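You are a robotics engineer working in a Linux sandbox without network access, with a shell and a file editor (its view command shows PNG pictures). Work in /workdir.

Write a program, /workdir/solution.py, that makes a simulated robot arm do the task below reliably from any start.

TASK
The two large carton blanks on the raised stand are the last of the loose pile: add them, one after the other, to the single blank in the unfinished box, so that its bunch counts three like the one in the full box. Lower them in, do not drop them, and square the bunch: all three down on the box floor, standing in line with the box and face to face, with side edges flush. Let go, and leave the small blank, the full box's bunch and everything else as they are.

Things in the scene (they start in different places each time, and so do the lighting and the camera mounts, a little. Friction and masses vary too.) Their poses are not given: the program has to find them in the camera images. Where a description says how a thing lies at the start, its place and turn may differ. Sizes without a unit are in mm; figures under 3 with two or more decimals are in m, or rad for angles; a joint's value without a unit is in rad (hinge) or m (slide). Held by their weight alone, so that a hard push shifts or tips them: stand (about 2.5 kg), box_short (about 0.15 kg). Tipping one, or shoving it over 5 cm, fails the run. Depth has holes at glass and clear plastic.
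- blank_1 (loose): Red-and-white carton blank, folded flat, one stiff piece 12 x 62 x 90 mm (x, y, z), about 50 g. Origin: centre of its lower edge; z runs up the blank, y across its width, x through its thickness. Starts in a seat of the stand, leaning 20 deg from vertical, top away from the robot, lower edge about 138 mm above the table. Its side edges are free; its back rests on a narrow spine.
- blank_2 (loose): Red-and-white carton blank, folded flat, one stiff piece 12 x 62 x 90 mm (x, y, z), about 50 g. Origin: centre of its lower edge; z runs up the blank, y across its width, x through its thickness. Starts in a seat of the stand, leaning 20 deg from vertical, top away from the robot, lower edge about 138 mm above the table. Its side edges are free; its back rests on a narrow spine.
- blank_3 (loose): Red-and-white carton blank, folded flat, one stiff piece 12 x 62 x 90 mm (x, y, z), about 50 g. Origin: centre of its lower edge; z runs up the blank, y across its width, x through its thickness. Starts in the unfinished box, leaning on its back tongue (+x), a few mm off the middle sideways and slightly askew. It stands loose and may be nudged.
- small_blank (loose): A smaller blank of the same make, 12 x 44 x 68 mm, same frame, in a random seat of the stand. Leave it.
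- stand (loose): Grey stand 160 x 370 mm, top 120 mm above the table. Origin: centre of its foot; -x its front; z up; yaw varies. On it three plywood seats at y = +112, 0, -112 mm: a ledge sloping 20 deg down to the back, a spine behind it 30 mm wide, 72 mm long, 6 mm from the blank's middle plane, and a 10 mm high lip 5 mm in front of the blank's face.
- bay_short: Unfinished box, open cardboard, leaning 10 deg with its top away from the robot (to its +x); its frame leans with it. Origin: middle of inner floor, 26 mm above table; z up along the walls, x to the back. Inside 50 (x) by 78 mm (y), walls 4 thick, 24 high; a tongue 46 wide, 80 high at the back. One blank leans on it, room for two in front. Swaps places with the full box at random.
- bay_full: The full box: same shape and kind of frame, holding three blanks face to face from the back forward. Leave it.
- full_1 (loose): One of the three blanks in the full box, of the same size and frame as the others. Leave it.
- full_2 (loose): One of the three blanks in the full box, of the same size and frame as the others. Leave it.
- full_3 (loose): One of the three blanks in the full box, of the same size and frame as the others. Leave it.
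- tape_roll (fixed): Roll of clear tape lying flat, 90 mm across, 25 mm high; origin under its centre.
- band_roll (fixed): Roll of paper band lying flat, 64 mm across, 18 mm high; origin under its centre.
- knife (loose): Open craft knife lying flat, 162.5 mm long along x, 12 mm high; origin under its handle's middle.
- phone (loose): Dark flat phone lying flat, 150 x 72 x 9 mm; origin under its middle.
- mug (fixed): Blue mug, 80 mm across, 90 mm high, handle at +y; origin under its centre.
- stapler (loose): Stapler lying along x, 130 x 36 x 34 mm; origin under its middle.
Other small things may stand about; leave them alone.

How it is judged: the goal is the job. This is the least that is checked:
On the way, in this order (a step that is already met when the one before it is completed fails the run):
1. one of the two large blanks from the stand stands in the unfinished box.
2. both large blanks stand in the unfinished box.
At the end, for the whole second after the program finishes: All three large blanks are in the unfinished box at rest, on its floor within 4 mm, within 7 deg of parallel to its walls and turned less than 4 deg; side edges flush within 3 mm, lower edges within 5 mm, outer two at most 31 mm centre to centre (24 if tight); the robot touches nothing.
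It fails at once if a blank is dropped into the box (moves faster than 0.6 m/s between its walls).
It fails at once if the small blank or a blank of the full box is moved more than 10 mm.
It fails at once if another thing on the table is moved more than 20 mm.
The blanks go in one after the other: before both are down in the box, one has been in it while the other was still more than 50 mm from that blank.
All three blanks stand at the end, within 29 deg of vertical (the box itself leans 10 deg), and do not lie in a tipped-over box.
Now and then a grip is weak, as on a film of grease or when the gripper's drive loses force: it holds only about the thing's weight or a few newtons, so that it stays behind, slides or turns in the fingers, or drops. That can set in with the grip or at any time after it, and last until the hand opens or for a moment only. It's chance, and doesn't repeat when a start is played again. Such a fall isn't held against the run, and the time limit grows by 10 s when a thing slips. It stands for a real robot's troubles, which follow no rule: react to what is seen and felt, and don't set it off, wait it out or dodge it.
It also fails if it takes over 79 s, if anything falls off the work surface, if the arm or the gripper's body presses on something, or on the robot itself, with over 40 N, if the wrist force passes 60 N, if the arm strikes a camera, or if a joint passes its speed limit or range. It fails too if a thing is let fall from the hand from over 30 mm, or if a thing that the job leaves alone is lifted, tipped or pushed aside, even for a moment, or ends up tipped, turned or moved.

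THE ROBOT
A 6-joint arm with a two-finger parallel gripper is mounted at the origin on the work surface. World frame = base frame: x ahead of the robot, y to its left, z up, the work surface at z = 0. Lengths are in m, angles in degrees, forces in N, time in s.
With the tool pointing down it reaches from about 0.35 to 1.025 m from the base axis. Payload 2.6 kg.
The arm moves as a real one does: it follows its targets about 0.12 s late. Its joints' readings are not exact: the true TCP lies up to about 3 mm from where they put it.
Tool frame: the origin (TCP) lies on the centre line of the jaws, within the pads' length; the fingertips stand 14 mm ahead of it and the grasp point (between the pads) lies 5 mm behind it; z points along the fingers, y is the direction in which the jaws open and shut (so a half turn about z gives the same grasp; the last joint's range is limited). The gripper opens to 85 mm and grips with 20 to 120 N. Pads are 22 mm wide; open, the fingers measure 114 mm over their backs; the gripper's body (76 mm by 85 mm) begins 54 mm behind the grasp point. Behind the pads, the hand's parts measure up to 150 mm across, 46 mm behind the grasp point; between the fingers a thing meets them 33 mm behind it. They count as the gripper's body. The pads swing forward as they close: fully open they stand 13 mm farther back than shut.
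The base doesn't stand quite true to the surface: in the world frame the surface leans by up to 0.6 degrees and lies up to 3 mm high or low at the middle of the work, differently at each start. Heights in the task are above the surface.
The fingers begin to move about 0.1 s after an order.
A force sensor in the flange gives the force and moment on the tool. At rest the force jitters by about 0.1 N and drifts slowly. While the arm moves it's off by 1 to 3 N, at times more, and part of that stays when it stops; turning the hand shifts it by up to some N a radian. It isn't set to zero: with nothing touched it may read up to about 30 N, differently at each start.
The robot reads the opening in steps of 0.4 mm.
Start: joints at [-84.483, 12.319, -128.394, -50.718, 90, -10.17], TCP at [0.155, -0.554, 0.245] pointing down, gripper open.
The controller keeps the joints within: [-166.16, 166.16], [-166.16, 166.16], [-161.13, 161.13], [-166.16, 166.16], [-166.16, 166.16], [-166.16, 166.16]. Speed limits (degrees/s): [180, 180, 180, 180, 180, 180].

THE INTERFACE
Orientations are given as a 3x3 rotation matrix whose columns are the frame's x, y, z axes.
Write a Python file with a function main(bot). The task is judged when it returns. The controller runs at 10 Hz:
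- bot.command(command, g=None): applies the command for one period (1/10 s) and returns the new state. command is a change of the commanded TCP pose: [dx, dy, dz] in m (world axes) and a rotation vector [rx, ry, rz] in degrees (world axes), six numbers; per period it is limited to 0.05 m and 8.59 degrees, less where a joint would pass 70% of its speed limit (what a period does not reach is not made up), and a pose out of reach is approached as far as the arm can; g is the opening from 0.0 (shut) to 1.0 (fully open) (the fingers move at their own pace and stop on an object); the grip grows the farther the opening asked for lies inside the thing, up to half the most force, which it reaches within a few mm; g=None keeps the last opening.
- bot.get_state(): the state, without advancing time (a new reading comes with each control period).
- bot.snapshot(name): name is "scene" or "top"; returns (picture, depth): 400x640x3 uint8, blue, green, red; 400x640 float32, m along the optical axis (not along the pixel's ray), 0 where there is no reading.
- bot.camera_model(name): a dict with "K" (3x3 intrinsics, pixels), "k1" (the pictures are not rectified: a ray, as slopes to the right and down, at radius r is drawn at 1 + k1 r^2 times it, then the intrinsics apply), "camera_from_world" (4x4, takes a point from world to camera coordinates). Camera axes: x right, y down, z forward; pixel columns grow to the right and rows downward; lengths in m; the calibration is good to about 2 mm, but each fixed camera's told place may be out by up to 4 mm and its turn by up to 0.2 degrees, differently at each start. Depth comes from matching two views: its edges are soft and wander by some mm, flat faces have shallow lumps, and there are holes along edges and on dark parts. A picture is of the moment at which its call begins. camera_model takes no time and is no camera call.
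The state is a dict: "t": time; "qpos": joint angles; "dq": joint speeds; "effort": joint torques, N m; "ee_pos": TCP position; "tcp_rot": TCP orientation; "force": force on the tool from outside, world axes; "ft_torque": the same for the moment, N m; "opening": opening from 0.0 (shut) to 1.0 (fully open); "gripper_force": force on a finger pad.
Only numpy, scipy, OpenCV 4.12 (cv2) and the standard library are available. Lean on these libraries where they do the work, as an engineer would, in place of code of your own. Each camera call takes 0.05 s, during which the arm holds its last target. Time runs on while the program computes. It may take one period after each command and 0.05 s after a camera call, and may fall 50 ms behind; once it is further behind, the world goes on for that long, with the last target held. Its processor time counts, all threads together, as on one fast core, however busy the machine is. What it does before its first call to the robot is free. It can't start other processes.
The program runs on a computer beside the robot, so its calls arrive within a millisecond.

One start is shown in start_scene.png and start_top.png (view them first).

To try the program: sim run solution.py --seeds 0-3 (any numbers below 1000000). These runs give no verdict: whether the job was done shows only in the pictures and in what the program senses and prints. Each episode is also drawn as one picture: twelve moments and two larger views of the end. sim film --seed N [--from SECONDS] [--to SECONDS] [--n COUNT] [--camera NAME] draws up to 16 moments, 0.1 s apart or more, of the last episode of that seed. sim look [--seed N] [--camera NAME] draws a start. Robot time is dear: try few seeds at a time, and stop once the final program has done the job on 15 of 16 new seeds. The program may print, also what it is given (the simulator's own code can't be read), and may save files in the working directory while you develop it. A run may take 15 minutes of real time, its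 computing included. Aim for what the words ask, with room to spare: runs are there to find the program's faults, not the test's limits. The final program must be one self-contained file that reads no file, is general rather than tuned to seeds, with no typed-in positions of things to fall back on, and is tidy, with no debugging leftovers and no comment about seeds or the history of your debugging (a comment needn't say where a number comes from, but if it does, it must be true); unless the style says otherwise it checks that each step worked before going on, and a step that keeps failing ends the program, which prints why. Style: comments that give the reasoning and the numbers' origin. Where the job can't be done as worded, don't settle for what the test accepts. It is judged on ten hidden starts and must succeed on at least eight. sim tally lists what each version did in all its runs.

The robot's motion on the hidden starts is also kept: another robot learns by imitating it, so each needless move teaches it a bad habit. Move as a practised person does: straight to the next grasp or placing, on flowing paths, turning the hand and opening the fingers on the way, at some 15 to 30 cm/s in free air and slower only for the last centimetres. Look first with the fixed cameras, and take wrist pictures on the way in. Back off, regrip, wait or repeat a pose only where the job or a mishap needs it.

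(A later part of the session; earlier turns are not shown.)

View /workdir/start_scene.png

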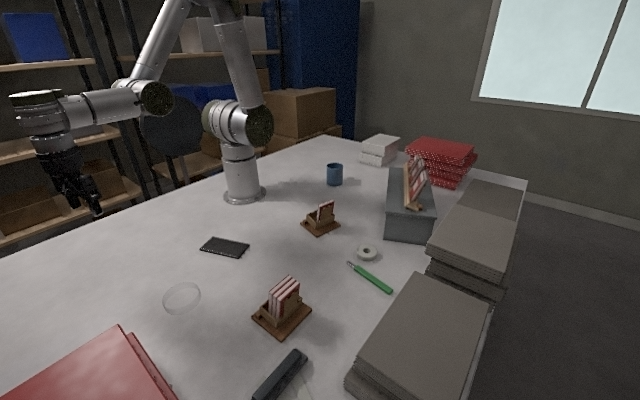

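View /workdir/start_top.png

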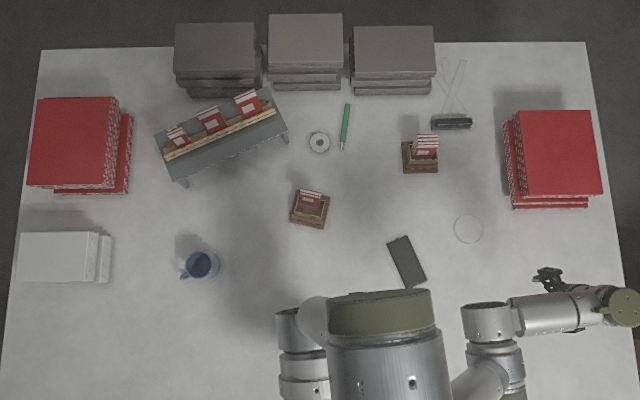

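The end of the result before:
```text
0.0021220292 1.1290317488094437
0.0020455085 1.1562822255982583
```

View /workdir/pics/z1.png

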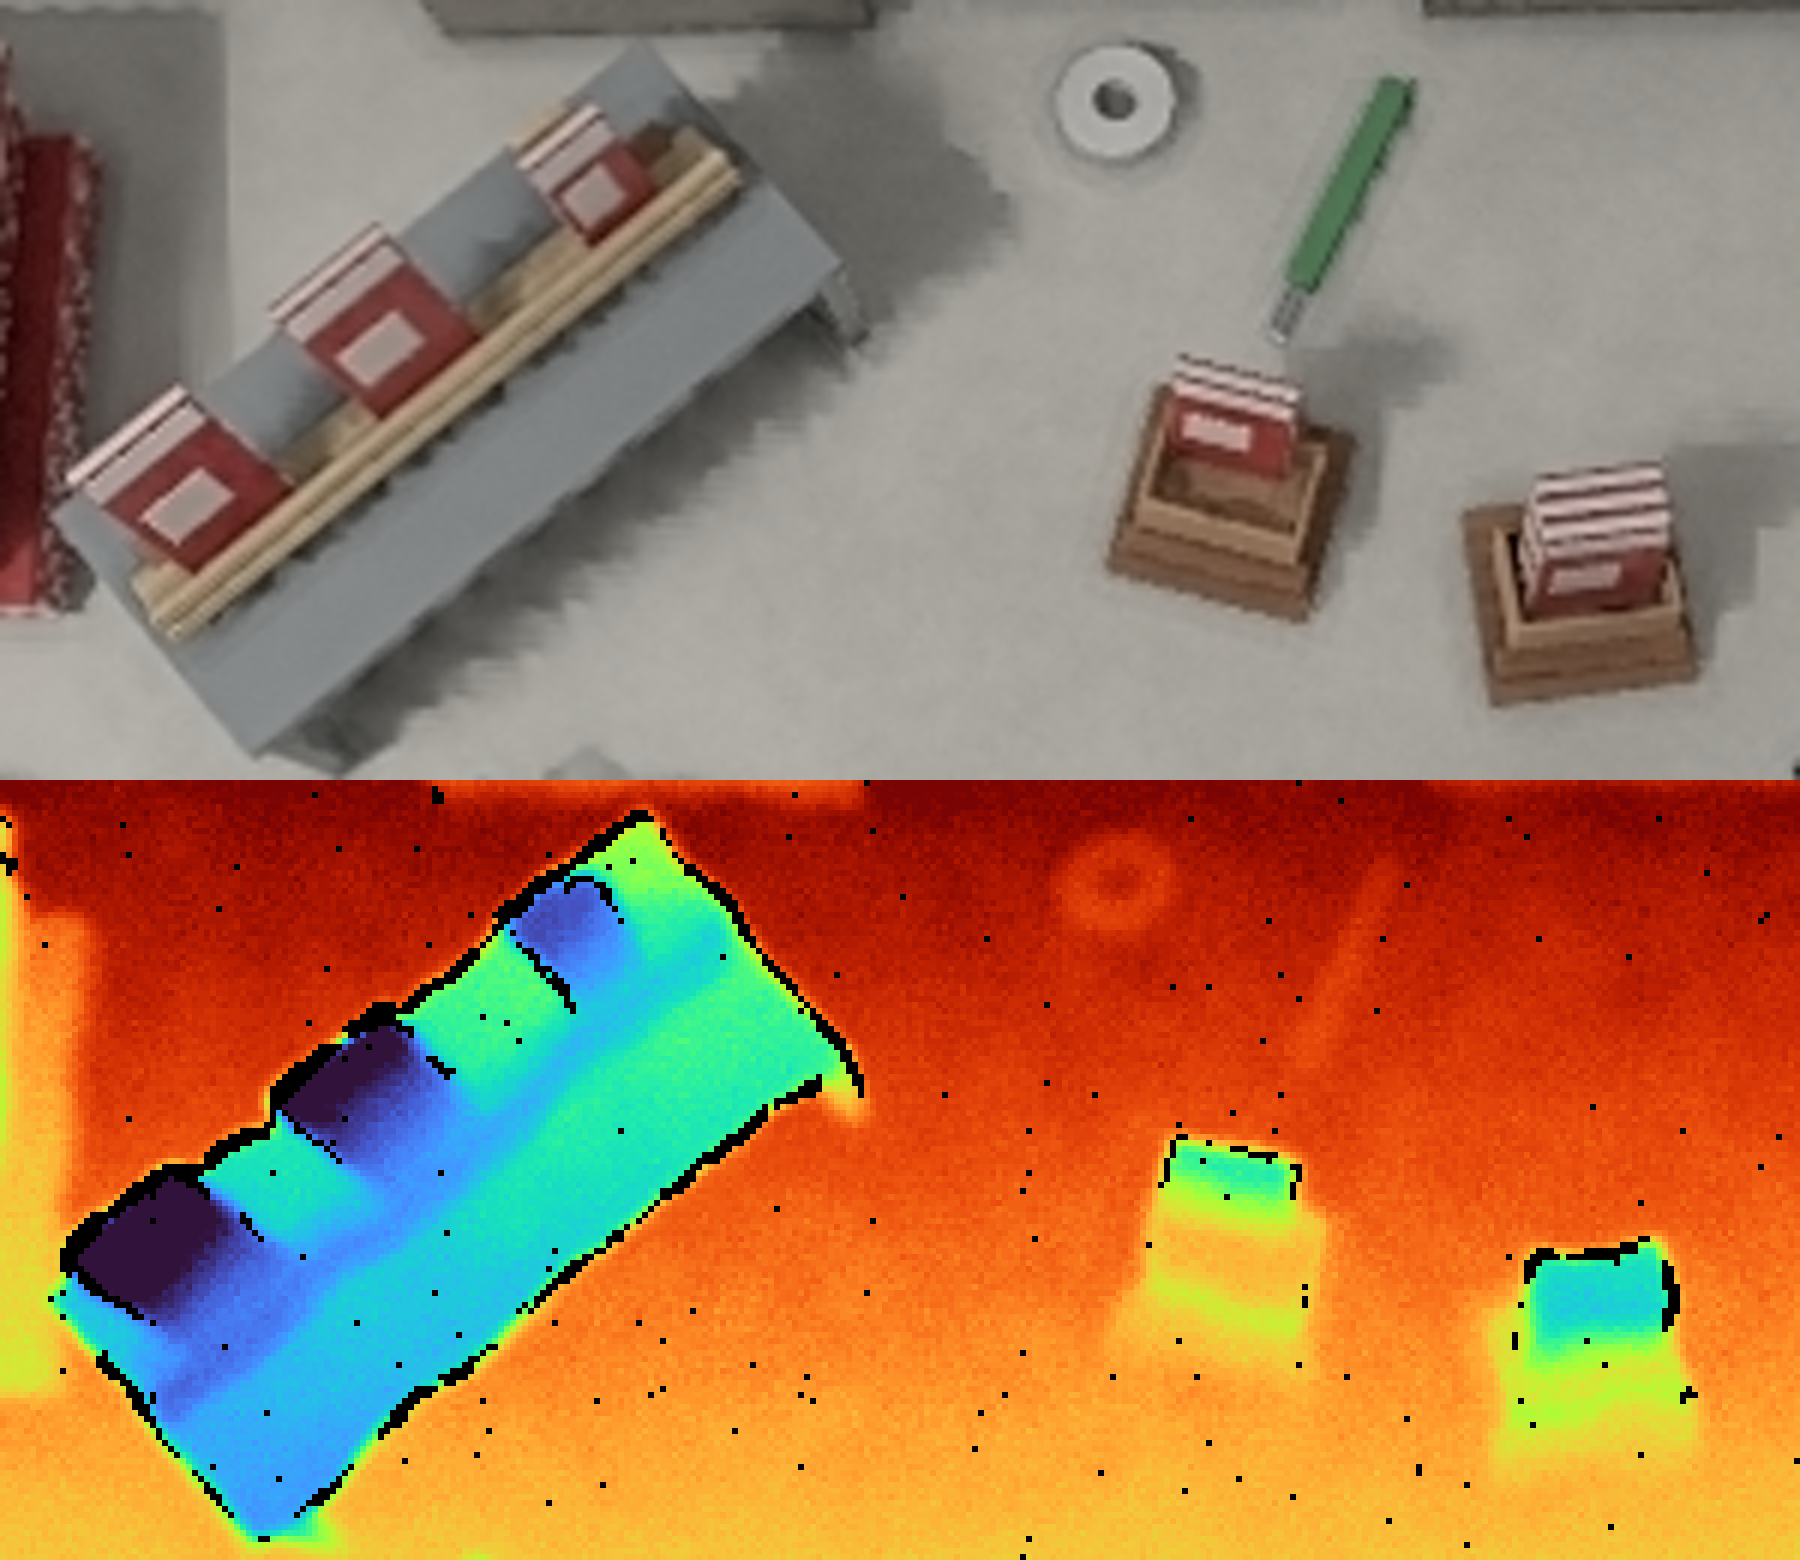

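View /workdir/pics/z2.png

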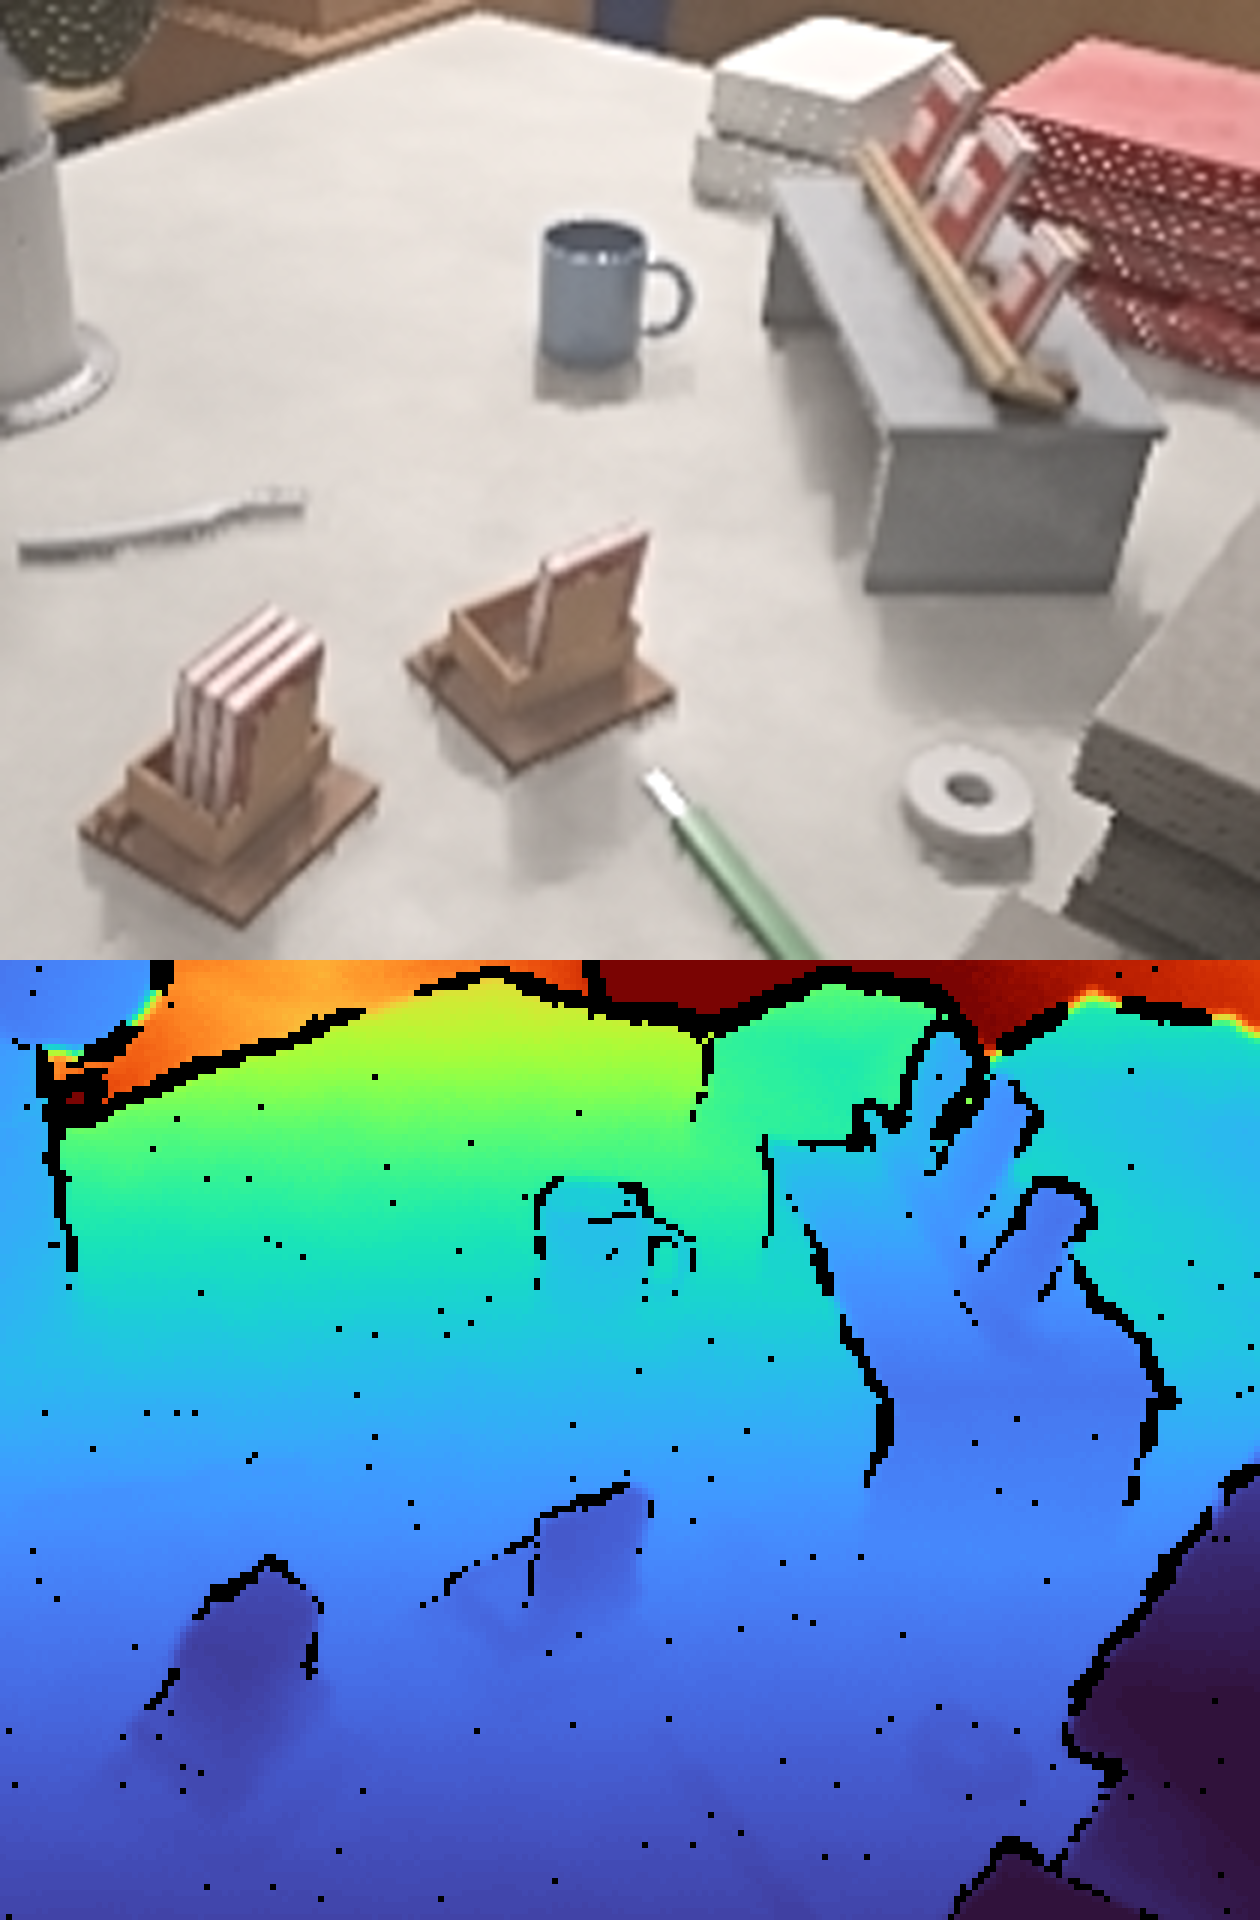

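```bash
cd /workdir; sim look --seed 0 --camera foo; sim look --seed 0; ls -la pics . ; cat > g.py <<'E'
import pickle,cv2,numpy as np
def cloud(m,dp):
    K=m['K']; v,u=np.mgrid[:400,:640]
    xd=np.stack([(u-K[0,2])/K[0,0],(v-K[1,2])/K[1,1]],-1); x=xd.copy()
    for _ in range(6): x=xd/(1+m['k1']*(x**2).sum(-1,keepdims=True))
    P=np.dstack([x*dp[...,None],dp]); T=np.linalg.inv(m['camera_from_world'])
    return P@T[:3,:3].T+T[:3,3]
if __name__=='__main__':
  for s in range(12):
    d=pickle.load(open(f'data/s{s}.pkl','rb'))
    for n in('top','scene'):
        dp=np.median([a[1] for a in d[n]],0); P=cloud(d[n+'_m'],dp)
        ok=(dp>0)&(abs(P[...,2])<.02)&(P[...,0]>.2)&(P[...,0]<.85)&(abs(P[...,1])<.45)
        Q=P[ok]; k=np.ones(len(Q),bool); A=np.c_[Q[:,0]-.55,Q[:,1],np.ones(len(Q))]
        for t in(.008,.005,.004,.004):
            c=np.linalg.lstsq(A[k],Q[k,2],rcond=None)[0]; r=Q[:,2]-A@c; k=abs(r)<t
        print(s,n,np.round(np.degrees(c[:2]),2),round(c[2]*1e3,1),round(r[k].std()*1e3,1),np.linalg.inv(d[n+'_m']['camera_from_world'])[:3,3].round(3))
        if s==0:
            h=P[...,2]-((P[...,0]-.55)*c[0]+P[...,1]*c[1]+c[2])
            a=cv2.applyColorMap(np.clip(h/.25*255,0,255).astype(np.uint8),cv2.COLORMAP_TURBO);b=cv2.applyColorMap(np.clip(h/.006*128+128,0,255).astype(np.uint8),cv2.COLORMAP_TURBO)
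            cv2.imwrite(f'pics/h_{n}.png',np.hstack([a,b]))
E
python g.py; python -c "
import cv2,numpy as np
cv2.imwrite('pics/h.png',np.vstack([cv2.imread('pics/h_top.png'),cv2.imread('pics/h_scene.png')]))"
```

View /workdir/pics/h.png

```text
picture: /workdir/pics/look_2.png
.:
total 684
drwxr-xr-x  4 agent agent   4096 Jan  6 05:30 .
drwxr-xr-x 23 root  root    4096 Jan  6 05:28 ..
-rw-r--r--  1 agent agent    360 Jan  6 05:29 cap.py
drwxr-xr-x  2 agent agent   4096 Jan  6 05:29 data
-rw-r--r--  1 agent agent   1488 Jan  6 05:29 o.txt
drwxr-xr-x  2 agent agent   4096 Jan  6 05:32 pics
-rw-r--r--  1 agent agent 355753 Jan  1  1970 start_scene.png
-rw-r--r--  1 agent agent 308532 Jan  1  1970 start_top.png
-rw-r--r--  1 agent agent    240 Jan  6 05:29 v.py
-rw-r--r--  1 agent agent    794 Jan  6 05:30 v2.py

pics:
total 12092
drwxr-xr-x 2 agent agent    4096 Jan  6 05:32 .
drwxr-xr-x 4 agent agent    4096 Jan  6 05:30 ..
-rw-r--r-- 1 agent agent 4705443 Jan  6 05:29 all_scene.png
-rw-r--r-- 1 agent agent 4557852 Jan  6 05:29 all_top.png
-rw-r--r-- 1 agent agent  338969 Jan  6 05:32 look_2.png
-rw-r--r-- 1 agent agent 1622717 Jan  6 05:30 z1.png
-rw-r--r-- 1 agent agent 1141386 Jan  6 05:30 z2.png
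0 top [0.02 0.37] -2.2 1.8 [ 0.213 -0.023  1.225]
0 scene [-0.17  0.41] 9.0 1.5 [ 0.927 -0.593  0.58 ]
1 top [-0.53  0.13] -12.7 1.8 [ 0.209 -0.005  1.247]
1 scene [-0.43  0.11] -3.7 1.5 [ 0.934 -0.611  0.54 ]
2 top [0.28 0.38] -2.1 1.8 [0.206 0.003 1.248]
2 scene [0.19 0.6 ] -1.0 1.5 [ 0.946 -0.589  0.564]
3 top [0.62 0.01] 2.3 1.8 [ 0.209 -0.009  1.245]
3 scene [0.69 0.09] -3.7 1.5 [ 0.94  -0.603  0.57 ]
4 top [-0.38 -0.1 ] -2.1 1.8 [ 0.206 -0.017  1.254]
4 scene [-0.46  0.01] 3.9 1.5 [ 0.947 -0.574  0.568]
5 top [0.04 0.53] -5.2 1.8 [ 0.207 -0.004  1.236]
5 scene [-0.04  0.39] -1.7 1.5 [ 0.933 -0.608  0.561]
6 top [-0.4  -0.12] -1.0 1.8 [ 0.244 -0.022  1.241]
6 scene [-0.29  0.09] 3.9 1.5 [ 0.932 -0.598  0.571]
7 top [0.4  0.43] -0.4 1.8 [ 0.19  -0.024  1.229]
7 scene [0.18 0.45] 5.1 1.5 [ 0.919 -0.613  0.541]
8 top [-0.22 -0.01] 1.0 1.8 [0.233 0.005 1.24 ]
8 scene [-0.12 -0.14] -4.9 1.5 [ 0.961 -0.591  0.541]
9 top [-0.32 -0.22] -3.9 1.8 [ 0.215 -0.003  1.25 ]
9 scene [-0.24 -0.07] 2.8 1.5 [ 0.94  -0.582  0.552]
10 top [-0.44  0.35] -3.6 1.8 [ 0.242 -0.019  1.258]
10 scene [-0.2   0.24] 0.4 1.5 [ 0.934 -0.589  0.561]
11 top [ 0.11 -0.24] 5.3 1.8 [ 0.2   -0.009  1.252]
11 scene [ 0.15 -0.18] -2.6 1.5 [ 0.92  -0.572  0.568]
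refused: cameras: scene, top
```

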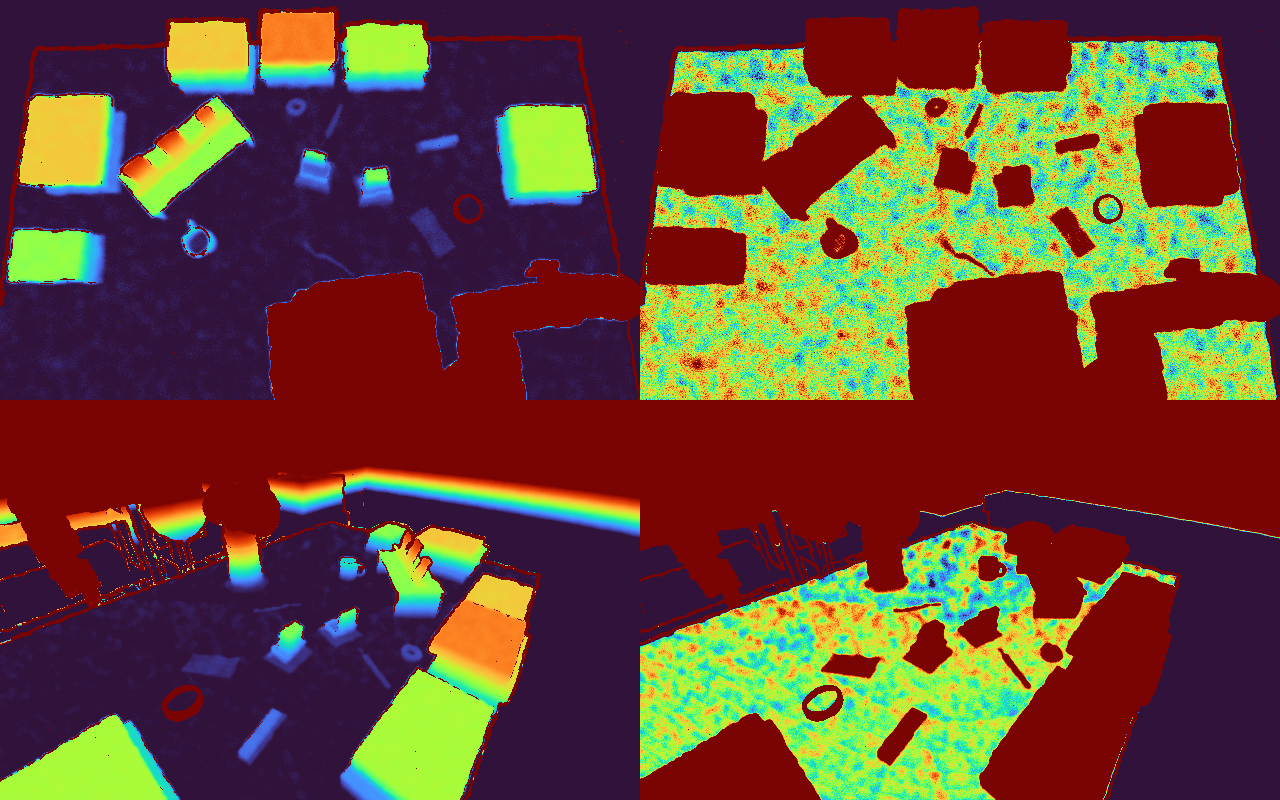

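```bash
cd /workdir; cat > v3.py <<'E'
import pickle,cv2,numpy as np
pts={'top':[(0,315,172),(1,348,168),(3,366,198),(7,346,212),(8,356,187),(5,402,142)],'scene':[(1,255,285),(3,285,302),(4,290,302),(5,298,300),(7,332,262),(6,278,308)]}
rows=[]
for n in pts:
    t=[]
    for s,x,y in pts[n]:
        d=pickle.load(open(f'data/s{s}.pkl','rb')); im=np.mean([a[0] for a in d[n]],0).astype(np.uint8)
        t.append(cv2.resize(im[y-36:y+36,x-36:x+36],None,fx=8,fy=8,interpolation=cv2.INTER_CUBIC))
    rows+= [np.hstack(t[:3]),np.hstack(t[3:])]
cv2.imwrite('pics/z3.png',np.vstack(rows))
E
python v3.py
```

View /workdir/pics/z3.png

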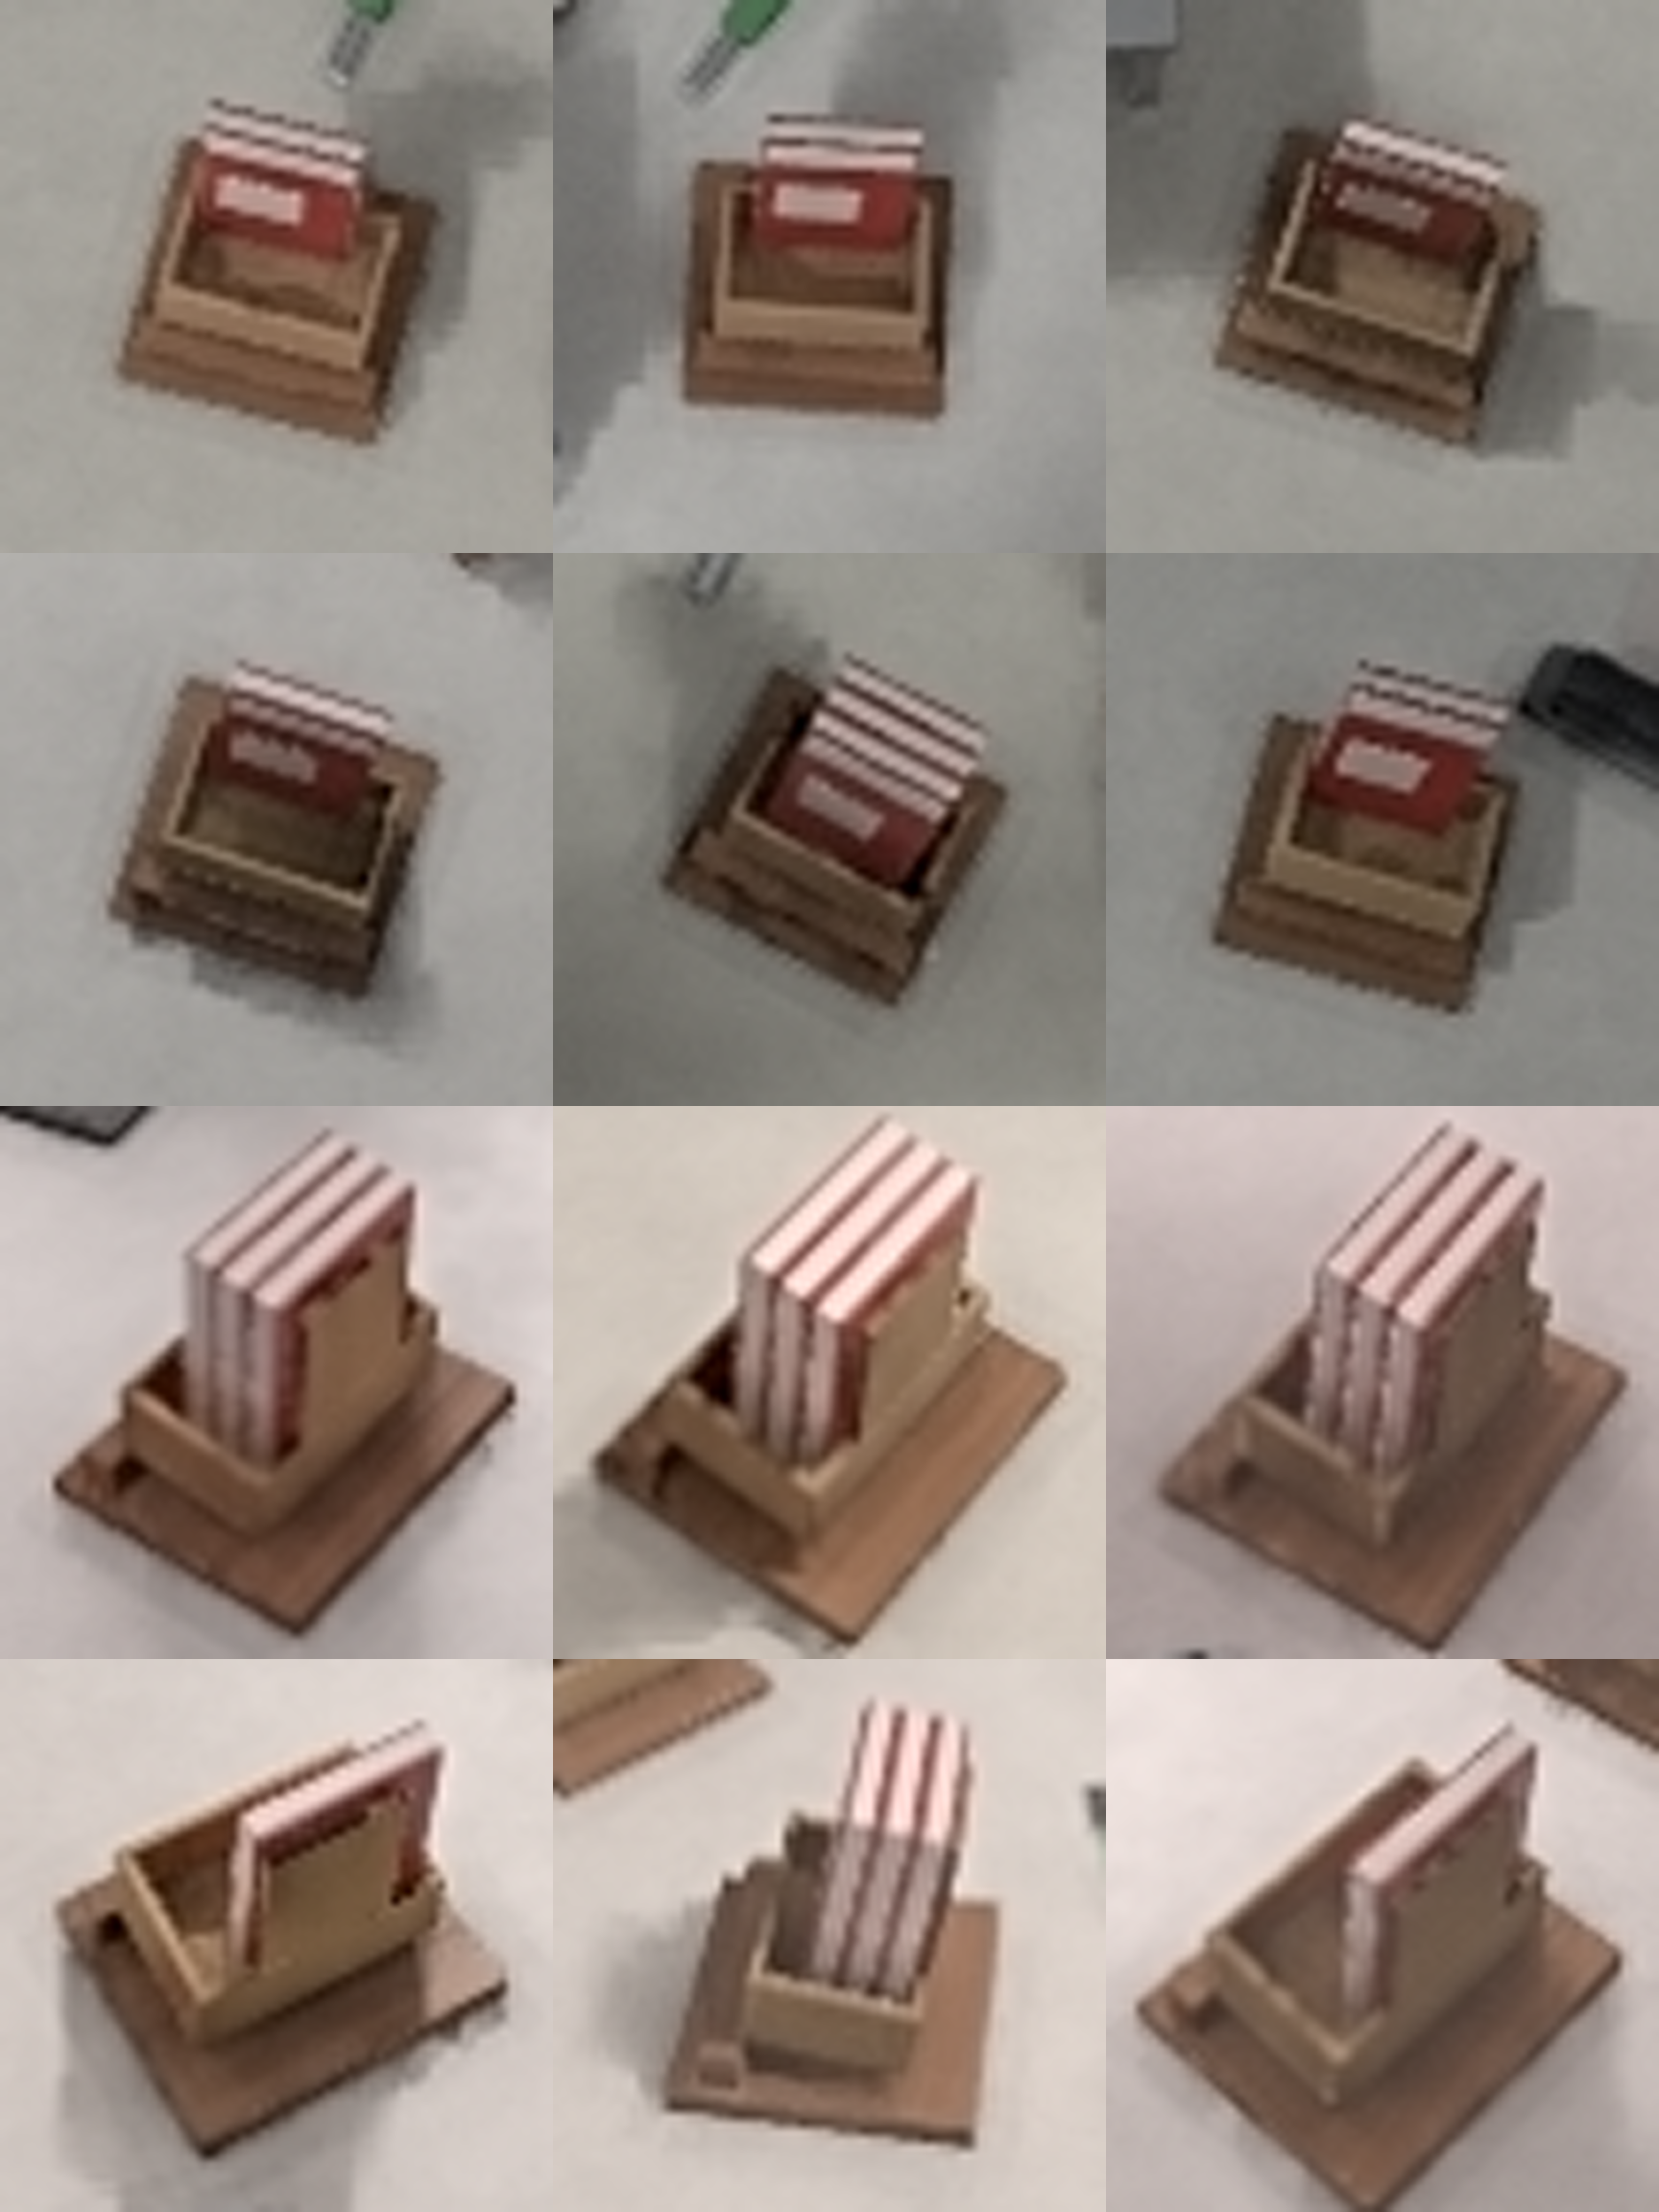

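```bash
cd /workdir; cat > vis.py <<'E'
import cv2
import numpy as np
from scipy import sparse
from scipy.spatial.transform import Rotation

cv2.setNumThreads(1)
MM = 1e-3

def pose(xyz=(0, 0, 0), yaw=0.0, lean=0.0, roll=0.0):
    a, b, c = np.radians([yaw, lean, roll])
    ca, sa, cb, sb, cc, sc = np.cos(a), np.sin(a), np.cos(b), np.sin(b), np.cos(c), np.sin(c)
    return np.array([[ca*cb, ca*sb*sc-sa*cc, ca*sb*cc+sa*sc, xyz[0]*MM],
                     [sa*cb, sa*sb*sc+ca*cc, sa*sb*cc-ca*sc, xyz[1]*MM],
                     [-sb, cb*sc, cb*cc, xyz[2]*MM], [0, 0, 0, 1]])
def apply(T,p): return np.asarray(p)@T[:3,:3].T+T[:3,3]
def cuboid(x,y,z):
    r=np.array([x,y,z],float)*MM
    M=np.eye(4); M[:3,:3]=np.diag((r[:,1]-r[:,0])/2); M[:3,3]=r.mean(1); return M
CORNERS=np.array([[x,y,z] for x in(-1,1) for y in(-1,1) for z in(-1,1)],float)
RED,WHITE,CARD,BOARD,PLY,GREY,TABLE,HIDE=range(8)
PAINT=np.array([[50,50,140],[185,185,200],[70,100,135],[55,78,115],[105,140,165],[128,126,122],[160,162,165],[0,0,0]],np.float32)
OPP=np.array([[.2,.3,.2],[0,-1,1],[-.7,.7,0]],np.float32)
SS=3

class View:
    def __init__(s,model,picture,depth):
        s.K,s.k1=model['K'],model['k1']; s.T=np.linalg.inv(model['camera_from_world'])
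        s.bgr=picture.astype(np.float32); s.depth=depth; s.shift=np.zeros(3)
    def rays(s,u,v):
        x,y=(u-s.K[0,2])/s.K[0,0],(v-s.K[1,2])/s.K[1,1]
        r2=x*x+y*y; f=1
        for _ in range(3): f=1/(1+s.k1*r2*f*f)
        return np.stack([x*f,y*f,np.ones_like(x)],-1)@s.T[:3,:3].T
    def project(s,p):
        c=(p-s.T[:3,3])@s.T[:3,:3]; x=c[...,:2]/c[...,2:]
        return x*(1+s.k1*(x*x).sum(-1,keepdims=True))*s.K[[0,1],[0,1]]+s.K[:2,2]
    def cloud(s):
        v,u=np.indices(s.depth.shape,np.float32)
        return s.T[:3,3]+s.rays(u,v)*s.depth[...,None]

def blur(a,sig):
    return cv2.GaussianBlur(a,(0,0),sig,borderType=cv2.BORDER_REPLICATE).reshape(a.shape)

class Patch:
    def __init__(s,view,points,margin=6):
        s.view=view; uv=view.project(points)
        s.lo=np.clip(uv.min(0)-margin,0,[630,390]).astype(int); hi=np.clip(uv.max(0)+margin,s.lo+8,[640,400]).astype(int)
        s.w,s.h=hi-s.lo; win=np.s_[s.lo[1]:hi[1],s.lo[0]:hi[0]]
        s.img=view.bgr[win]@OPP.T; s.depth=view.depth[win]
        i,j=np.indices((s.h*SS,s.w*SS))
        u=s.lo[0]+(j-1+(i%SS-1)/SS)/SS; v=s.lo[1]+(i-1-(j%SS-1)/SS)/SS
        s.dirs=np.ascontiguousarray(np.moveaxis(view.rays(u,v),-1,0),np.float32)
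        s.pixel=(i//SS)*s.w+j//SS
    def render(s,M):
        far=np.full(s.pixel.shape,9,np.float32); face=np.full(s.pixel.shape,3*len(M))
        uv=(s.view.project(CORNERS@M[:,:3,:3].transpose(0,2,1)+M[:,None,:3,3])-s.lo)*SS
        a=np.maximum(uv.min(1),0).astype(int); b=np.maximum(uv.max(1)+3,0).astype(int)
        for k,inv in enumerate(np.linalg.inv(M)):
            win=np.s_[a[k,1]:b[k,1],a[k,0]:b[k,0]]
            d=s.dirs[:,win[0],win[1]]
            if not d.size: continue
            o=apply(inv,s.view.T[:3,3]).astype(np.float32)[:,None,None]
            step=1/(np.tensordot(inv[:3,:3].astype(np.float32),d,1)+np.float32(1e-9))
            mid,half=-o*step,abs(step)
            t=mid-half; t0=t.max(0)
            hit=(t0<(mid+half).min(0))&(t0<far[win])
            np.copyto(far[win],t0,where=hit); np.copyto(face[win],3*k+(t[1]==t0)+2*(t[2]==t0)*(t[1]!=t0),where=hit)
        return face,far
    def compare(s,M,paint,dM,sig,show=False):
        face,far=s.render(M); n=3*len(M)+1; npx=s.w*s.h
        used=np.flatnonzero(np.bincount(face.ravel(),minlength=n)); idx=np.zeros(n,int); idx[used]=np.arange(len(used)); lab=idx[face]
        mat=np.append(np.repeat(paint,3),TABLE)[used]
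        A=np.bincount((s.pixel*len(used)+lab).ravel(),minlength=npx*len(used)).astype(np.float32).reshape(s.h,s.w,-1)/SS**2
        solid=A[...,(mat!=TABLE)&(mat!=HIDE)].sum(-1)>0
        near=cv2.erode(far[1::SS,1::SS],np.ones((7,7)))
        hidden=(A[...,mat==HIDE].sum(-1)>0)|cv2.dilate(((s.depth>0)&(s.depth<near-.06)&(near<9)).astype(np.uint8),np.ones((5,5))).astype(bool)
        keep=cv2.dilate(solid.astype(np.uint8),np.ones((2*int(1+2*sig)+1,)*2)).astype(bool)&~hidden
        if keep.sum()<30: return 0,0,np.nan
        A=blur(A,sig); img=blur(s.img,np.sqrt(sig*sig-.4**2)) if sig>.45 else s.img
        Ak=A[keep]; prior=PAINT[mat]@OPP.T; lam=1.5*sig
        col=np.linalg.solve(Ak.T@Ak+lam*np.eye(len(used),dtype=np.float32),Ak.T@img[keep]+lam*prior).astype(np.float32)
        r=(img-A@col)*keep[...,None]
        J=0; P=len(dM)
        flow=dM@np.linalg.inv(M)
        for ax,(p,q) in enumerate(((np.s_[:,:-1],np.s_[:,1:]),(np.s_[:-1],np.s_[1:]))):
            i,j=np.nonzero(lab[p]!=lab[q]); i2,j2=i+ax,j+1-ax
            first=far[i,j]<far[i2,j2]; io,jo=np.where(first,i,i2),np.where(first,j,j2)
            part=face[io,jo]//3
            X=s.view.T[:3,3]+s.dirs[:,io,jo].T*far[io,jo,None]
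            g=(s.view.project(X[:,None]+np.eye(3)*1e-4)-s.view.project(X)[:,None])[...,ax]/1e-4
            gx=(g[:,:,None]*np.c_[X,np.ones(len(X))][:,None]).reshape(-1,12)
            move=(gx@flow[:,:,:3].reshape(-1,12).T).reshape(len(X),P,len(M))[np.arange(len(X)),:,part]
            val=(move[:,:,None]*((col[lab[i,j]]-col[lab[i2,j2]])/SS/2)[:,None]).reshape(len(X),-1)
            e=np.arange(len(X))
            S=sparse.csr_matrix((np.ones(2*len(X)),(np.r_[s.pixel[i,j],s.pixel[i2,j2]],np.r_[e,e])),(npx,len(X)))
            J=J+S@val
        J=blur(J.astype(np.float32).reshape(s.h,s.w,-1),sig)*keep[...,None]
        norm=blur(keep.astype(np.float32),2+2*sig)[...,None]+1e-6
        r=(r-blur(r,2+2*sig)/norm)[keep]; J=(J-blur(J,2+2*sig)/norm)[keep].reshape(-1,P,3)
        e2=(r*r).sum(1); w=1/(1+e2/15**2)
        Jw=(J*np.sqrt(w)[:,None,None]).transpose(1,0,2).reshape(P,-1); rw=(r*np.sqrt(w)[:,None]).ravel()
        if show: s.model=((A@col)@np.linalg.inv(OPP).T)*keep[...,None]; s.res=np.zeros((s.h,s.w)); s.res[keep]=np.sqrt(e2)
        k=1/(25.0**2)
        return k*Jw@Jw.T,k*Jw@rw,np.sqrt(np.mean(e2))

def fit(views,model,paint,x0,sigma,sigs=(1.5,1.5,1,1,.7,.5,.5,.5),start=None,show=False):
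    """model(x) -> list (per view) of cuboid matrices."""
    x0=np.array(x0,float); x=x0.copy() if start is None else np.array(start,float); W=np.diag(1/np.array(sigma,float)**2)
    paint=np.array(paint)
    patches=[Patch(v,(CORNERS@M[paint!=HIDE,:3,:3].transpose(0,2,1)+M[paint!=HIDE,None,:3,3]).reshape(-1,3)) for v,M in zip(views,model(x))]
    for sig in sigs:
        M=np.array(model(x)); dM=(np.array([model(x+.01*e) for e in np.eye(len(x))])-M)/.01
        H,g,errs=W.copy(),W@(x0-x),[]
        for k,p in enumerate(patches):
            h,b,e=p.compare(M[k],paint,dM[:,k],sig,show); H+=h; g+=b; errs.append(e)
        x+=np.linalg.solve(H,g)
    return x,np.sqrt(np.diag(np.linalg.inv(H))),errs,patches

def picture(patches,z=7):
    out=[]
    for p in patches:
        real=p.img@np.linalg.inv(OPP).T
        row=np.hstack([real,getattr(p,'model',real*0),np.dstack([getattr(p,'res',real[...,0]*0)*4]*3)])
        out.append(cv2.resize(np.clip(row,0,255).astype(np.uint8),None,fx=z,fy=z,interpolation=cv2.INTER_CUBIC))
    return out
def sheet(ims,cols=1):
    h=max(i.shape[0] for i in ims); w=max(i.shape[1] for i in ims)
    ims=[cv2.copyMakeBorder(i,0,h-i.shape[0],0,w-i.shape[1],0) for i in ims]
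    while len(ims)%cols: ims.append(ims[0]*0)
    return np.vstack([np.hstack(ims[k:k+cols]) for k in range(0,len(ims),cols)])
E
cat > ident.py <<'E'
from vis import *
import pickle,time,sys
def load(s):
    d=pickle.load(open(f'data/s{s}.pkl','rb'))
    return [View(d[n+'_m'],d[n][0][0],d[n][0][1]) for n in('top','scene')]
def table(v):
    P=v.cloud(); Q=P[::4,::4][v.depth[::4,::4]>0]; Q=Q[(abs(Q[:,2])<.03)&(Q[:,0]>.2)&(Q[:,0]<.85)&(abs(Q[:,1])<.45)]
    A=np.c_[Q[:,:2],np.ones(len(Q))]; k=abs(Q[:,2]-np.median(Q[:,2]))<.008
    for t in(.005,.004,.004):
        c=np.linalg.lstsq(A[k],Q[k,2],rcond=None)[0]; k=abs(Q[:,2]-A@c)<t
    return P,c
def coarse(vs):
    v=vs[0]; P,c=table(v); h=P[...,2]-P[...,:2]@c[:2]-c[2]
    m=((h>.012)&(v.depth>0)).astype(np.uint8); m=cv2.morphologyEx(m,cv2.MORPH_CLOSE,np.ones((3,3)))
    b,g,r=np.moveaxis(v.bgr,-1,0); brown=(r-b>.25*r)&(g-b>.08*r)&(h<.07)&(v.depth>0)&(h>-.01)
    brown=cv2.morphologyEx(brown.astype(np.uint8),cv2.MORPH_CLOSE,np.ones((3,3)))
    n,L,st,ce=cv2.connectedComponentsWithStats(brown); out=[]
    for k in range(1,n):
        if st[k,4]>250:
            Q=P[(L==k)&(v.depth>0)]; (cx,cy),(w,hh),a=cv2.minAreaRect(Q[:,:2].astype(np.float32)); a=(a+45)%90-45
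            near=(np.hypot(P[...,0]-cx,P[...,1]-cy)<.06)&(h>.09)&(v.depth>0)
            out.append((near.sum(),cx*1e3,cy*1e3,a,w,hh))
    return sorted(out)
if __name__=='__main__':
    for s in range(12): print(s,np.round(coarse(load(s)),3).tolist())
E
python ident.py
```

```text
0 [[106.0, 530.555, -18.378, -15.473, 0.112, 0.107], [265.0, 475.46, -200.248, 4.756, 0.104, 0.11]]
1 [[98.0, 544.626, -109.332, -5.887, 0.11, 0.106], [273.0, 504.457, -339.726, 9.477, 0.106, 0.108]]
2 [[111.0, 405.074, -302.915, -7.228, 0.107, 0.105], [271.0, 582.562, -69.738, -26.3, 0.111, 0.105]]
3 [[116.0, 428.122, -148.096, -18.693, 0.113, 0.102], [260.0, 607.525, -347.884, 7.273, 0.106, 0.109]]
4 [[106.0, 489.559, 7.918, 3.956, 0.102, 0.109], [275.0, 600.277, -308.573, 9.518, 0.104, 0.111]]
5 [[110.0, 612.179, -295.856, -18.92, 0.112, 0.104], [259.0, 518.514, -9.621, 5.374, 0.104, 0.109]]
6 [[127.0, 593.215, -352.569, 0.696, 0.104, 0.108], [267.0, 568.772, -173.956, 5.281, 0.103, 0.107]]
7 [[103.0, 411.011, -93.326, -12.076, 0.107, 0.102], [281.0, 606.285, -181.7, 29.368, 0.104, 0.108]]
8 [[100.0, 511.43, -332.381, 9.922, 0.106, 0.107], [244.0, 485.085, -156.94, -27.307, 0.11, 0.106]]
9 [[90.0, 595.26, -5.696, -8.364, 0.111, 0.107], [263.0, 562.232, -179.129, 19.834, 0.105, 0.112]]
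10 [[99.0, 490.121, -251.923, 7.563, 0.107, 0.112], [264.0, 466.417, 5.688, 0.895, 0.103, 0.106]]
11 [[79.0, 405.296, -96.343, -15.285, 0.109, 0.105], [276.0, 552.413, -206.811, 24.361, 0.106, 0.115]]
```

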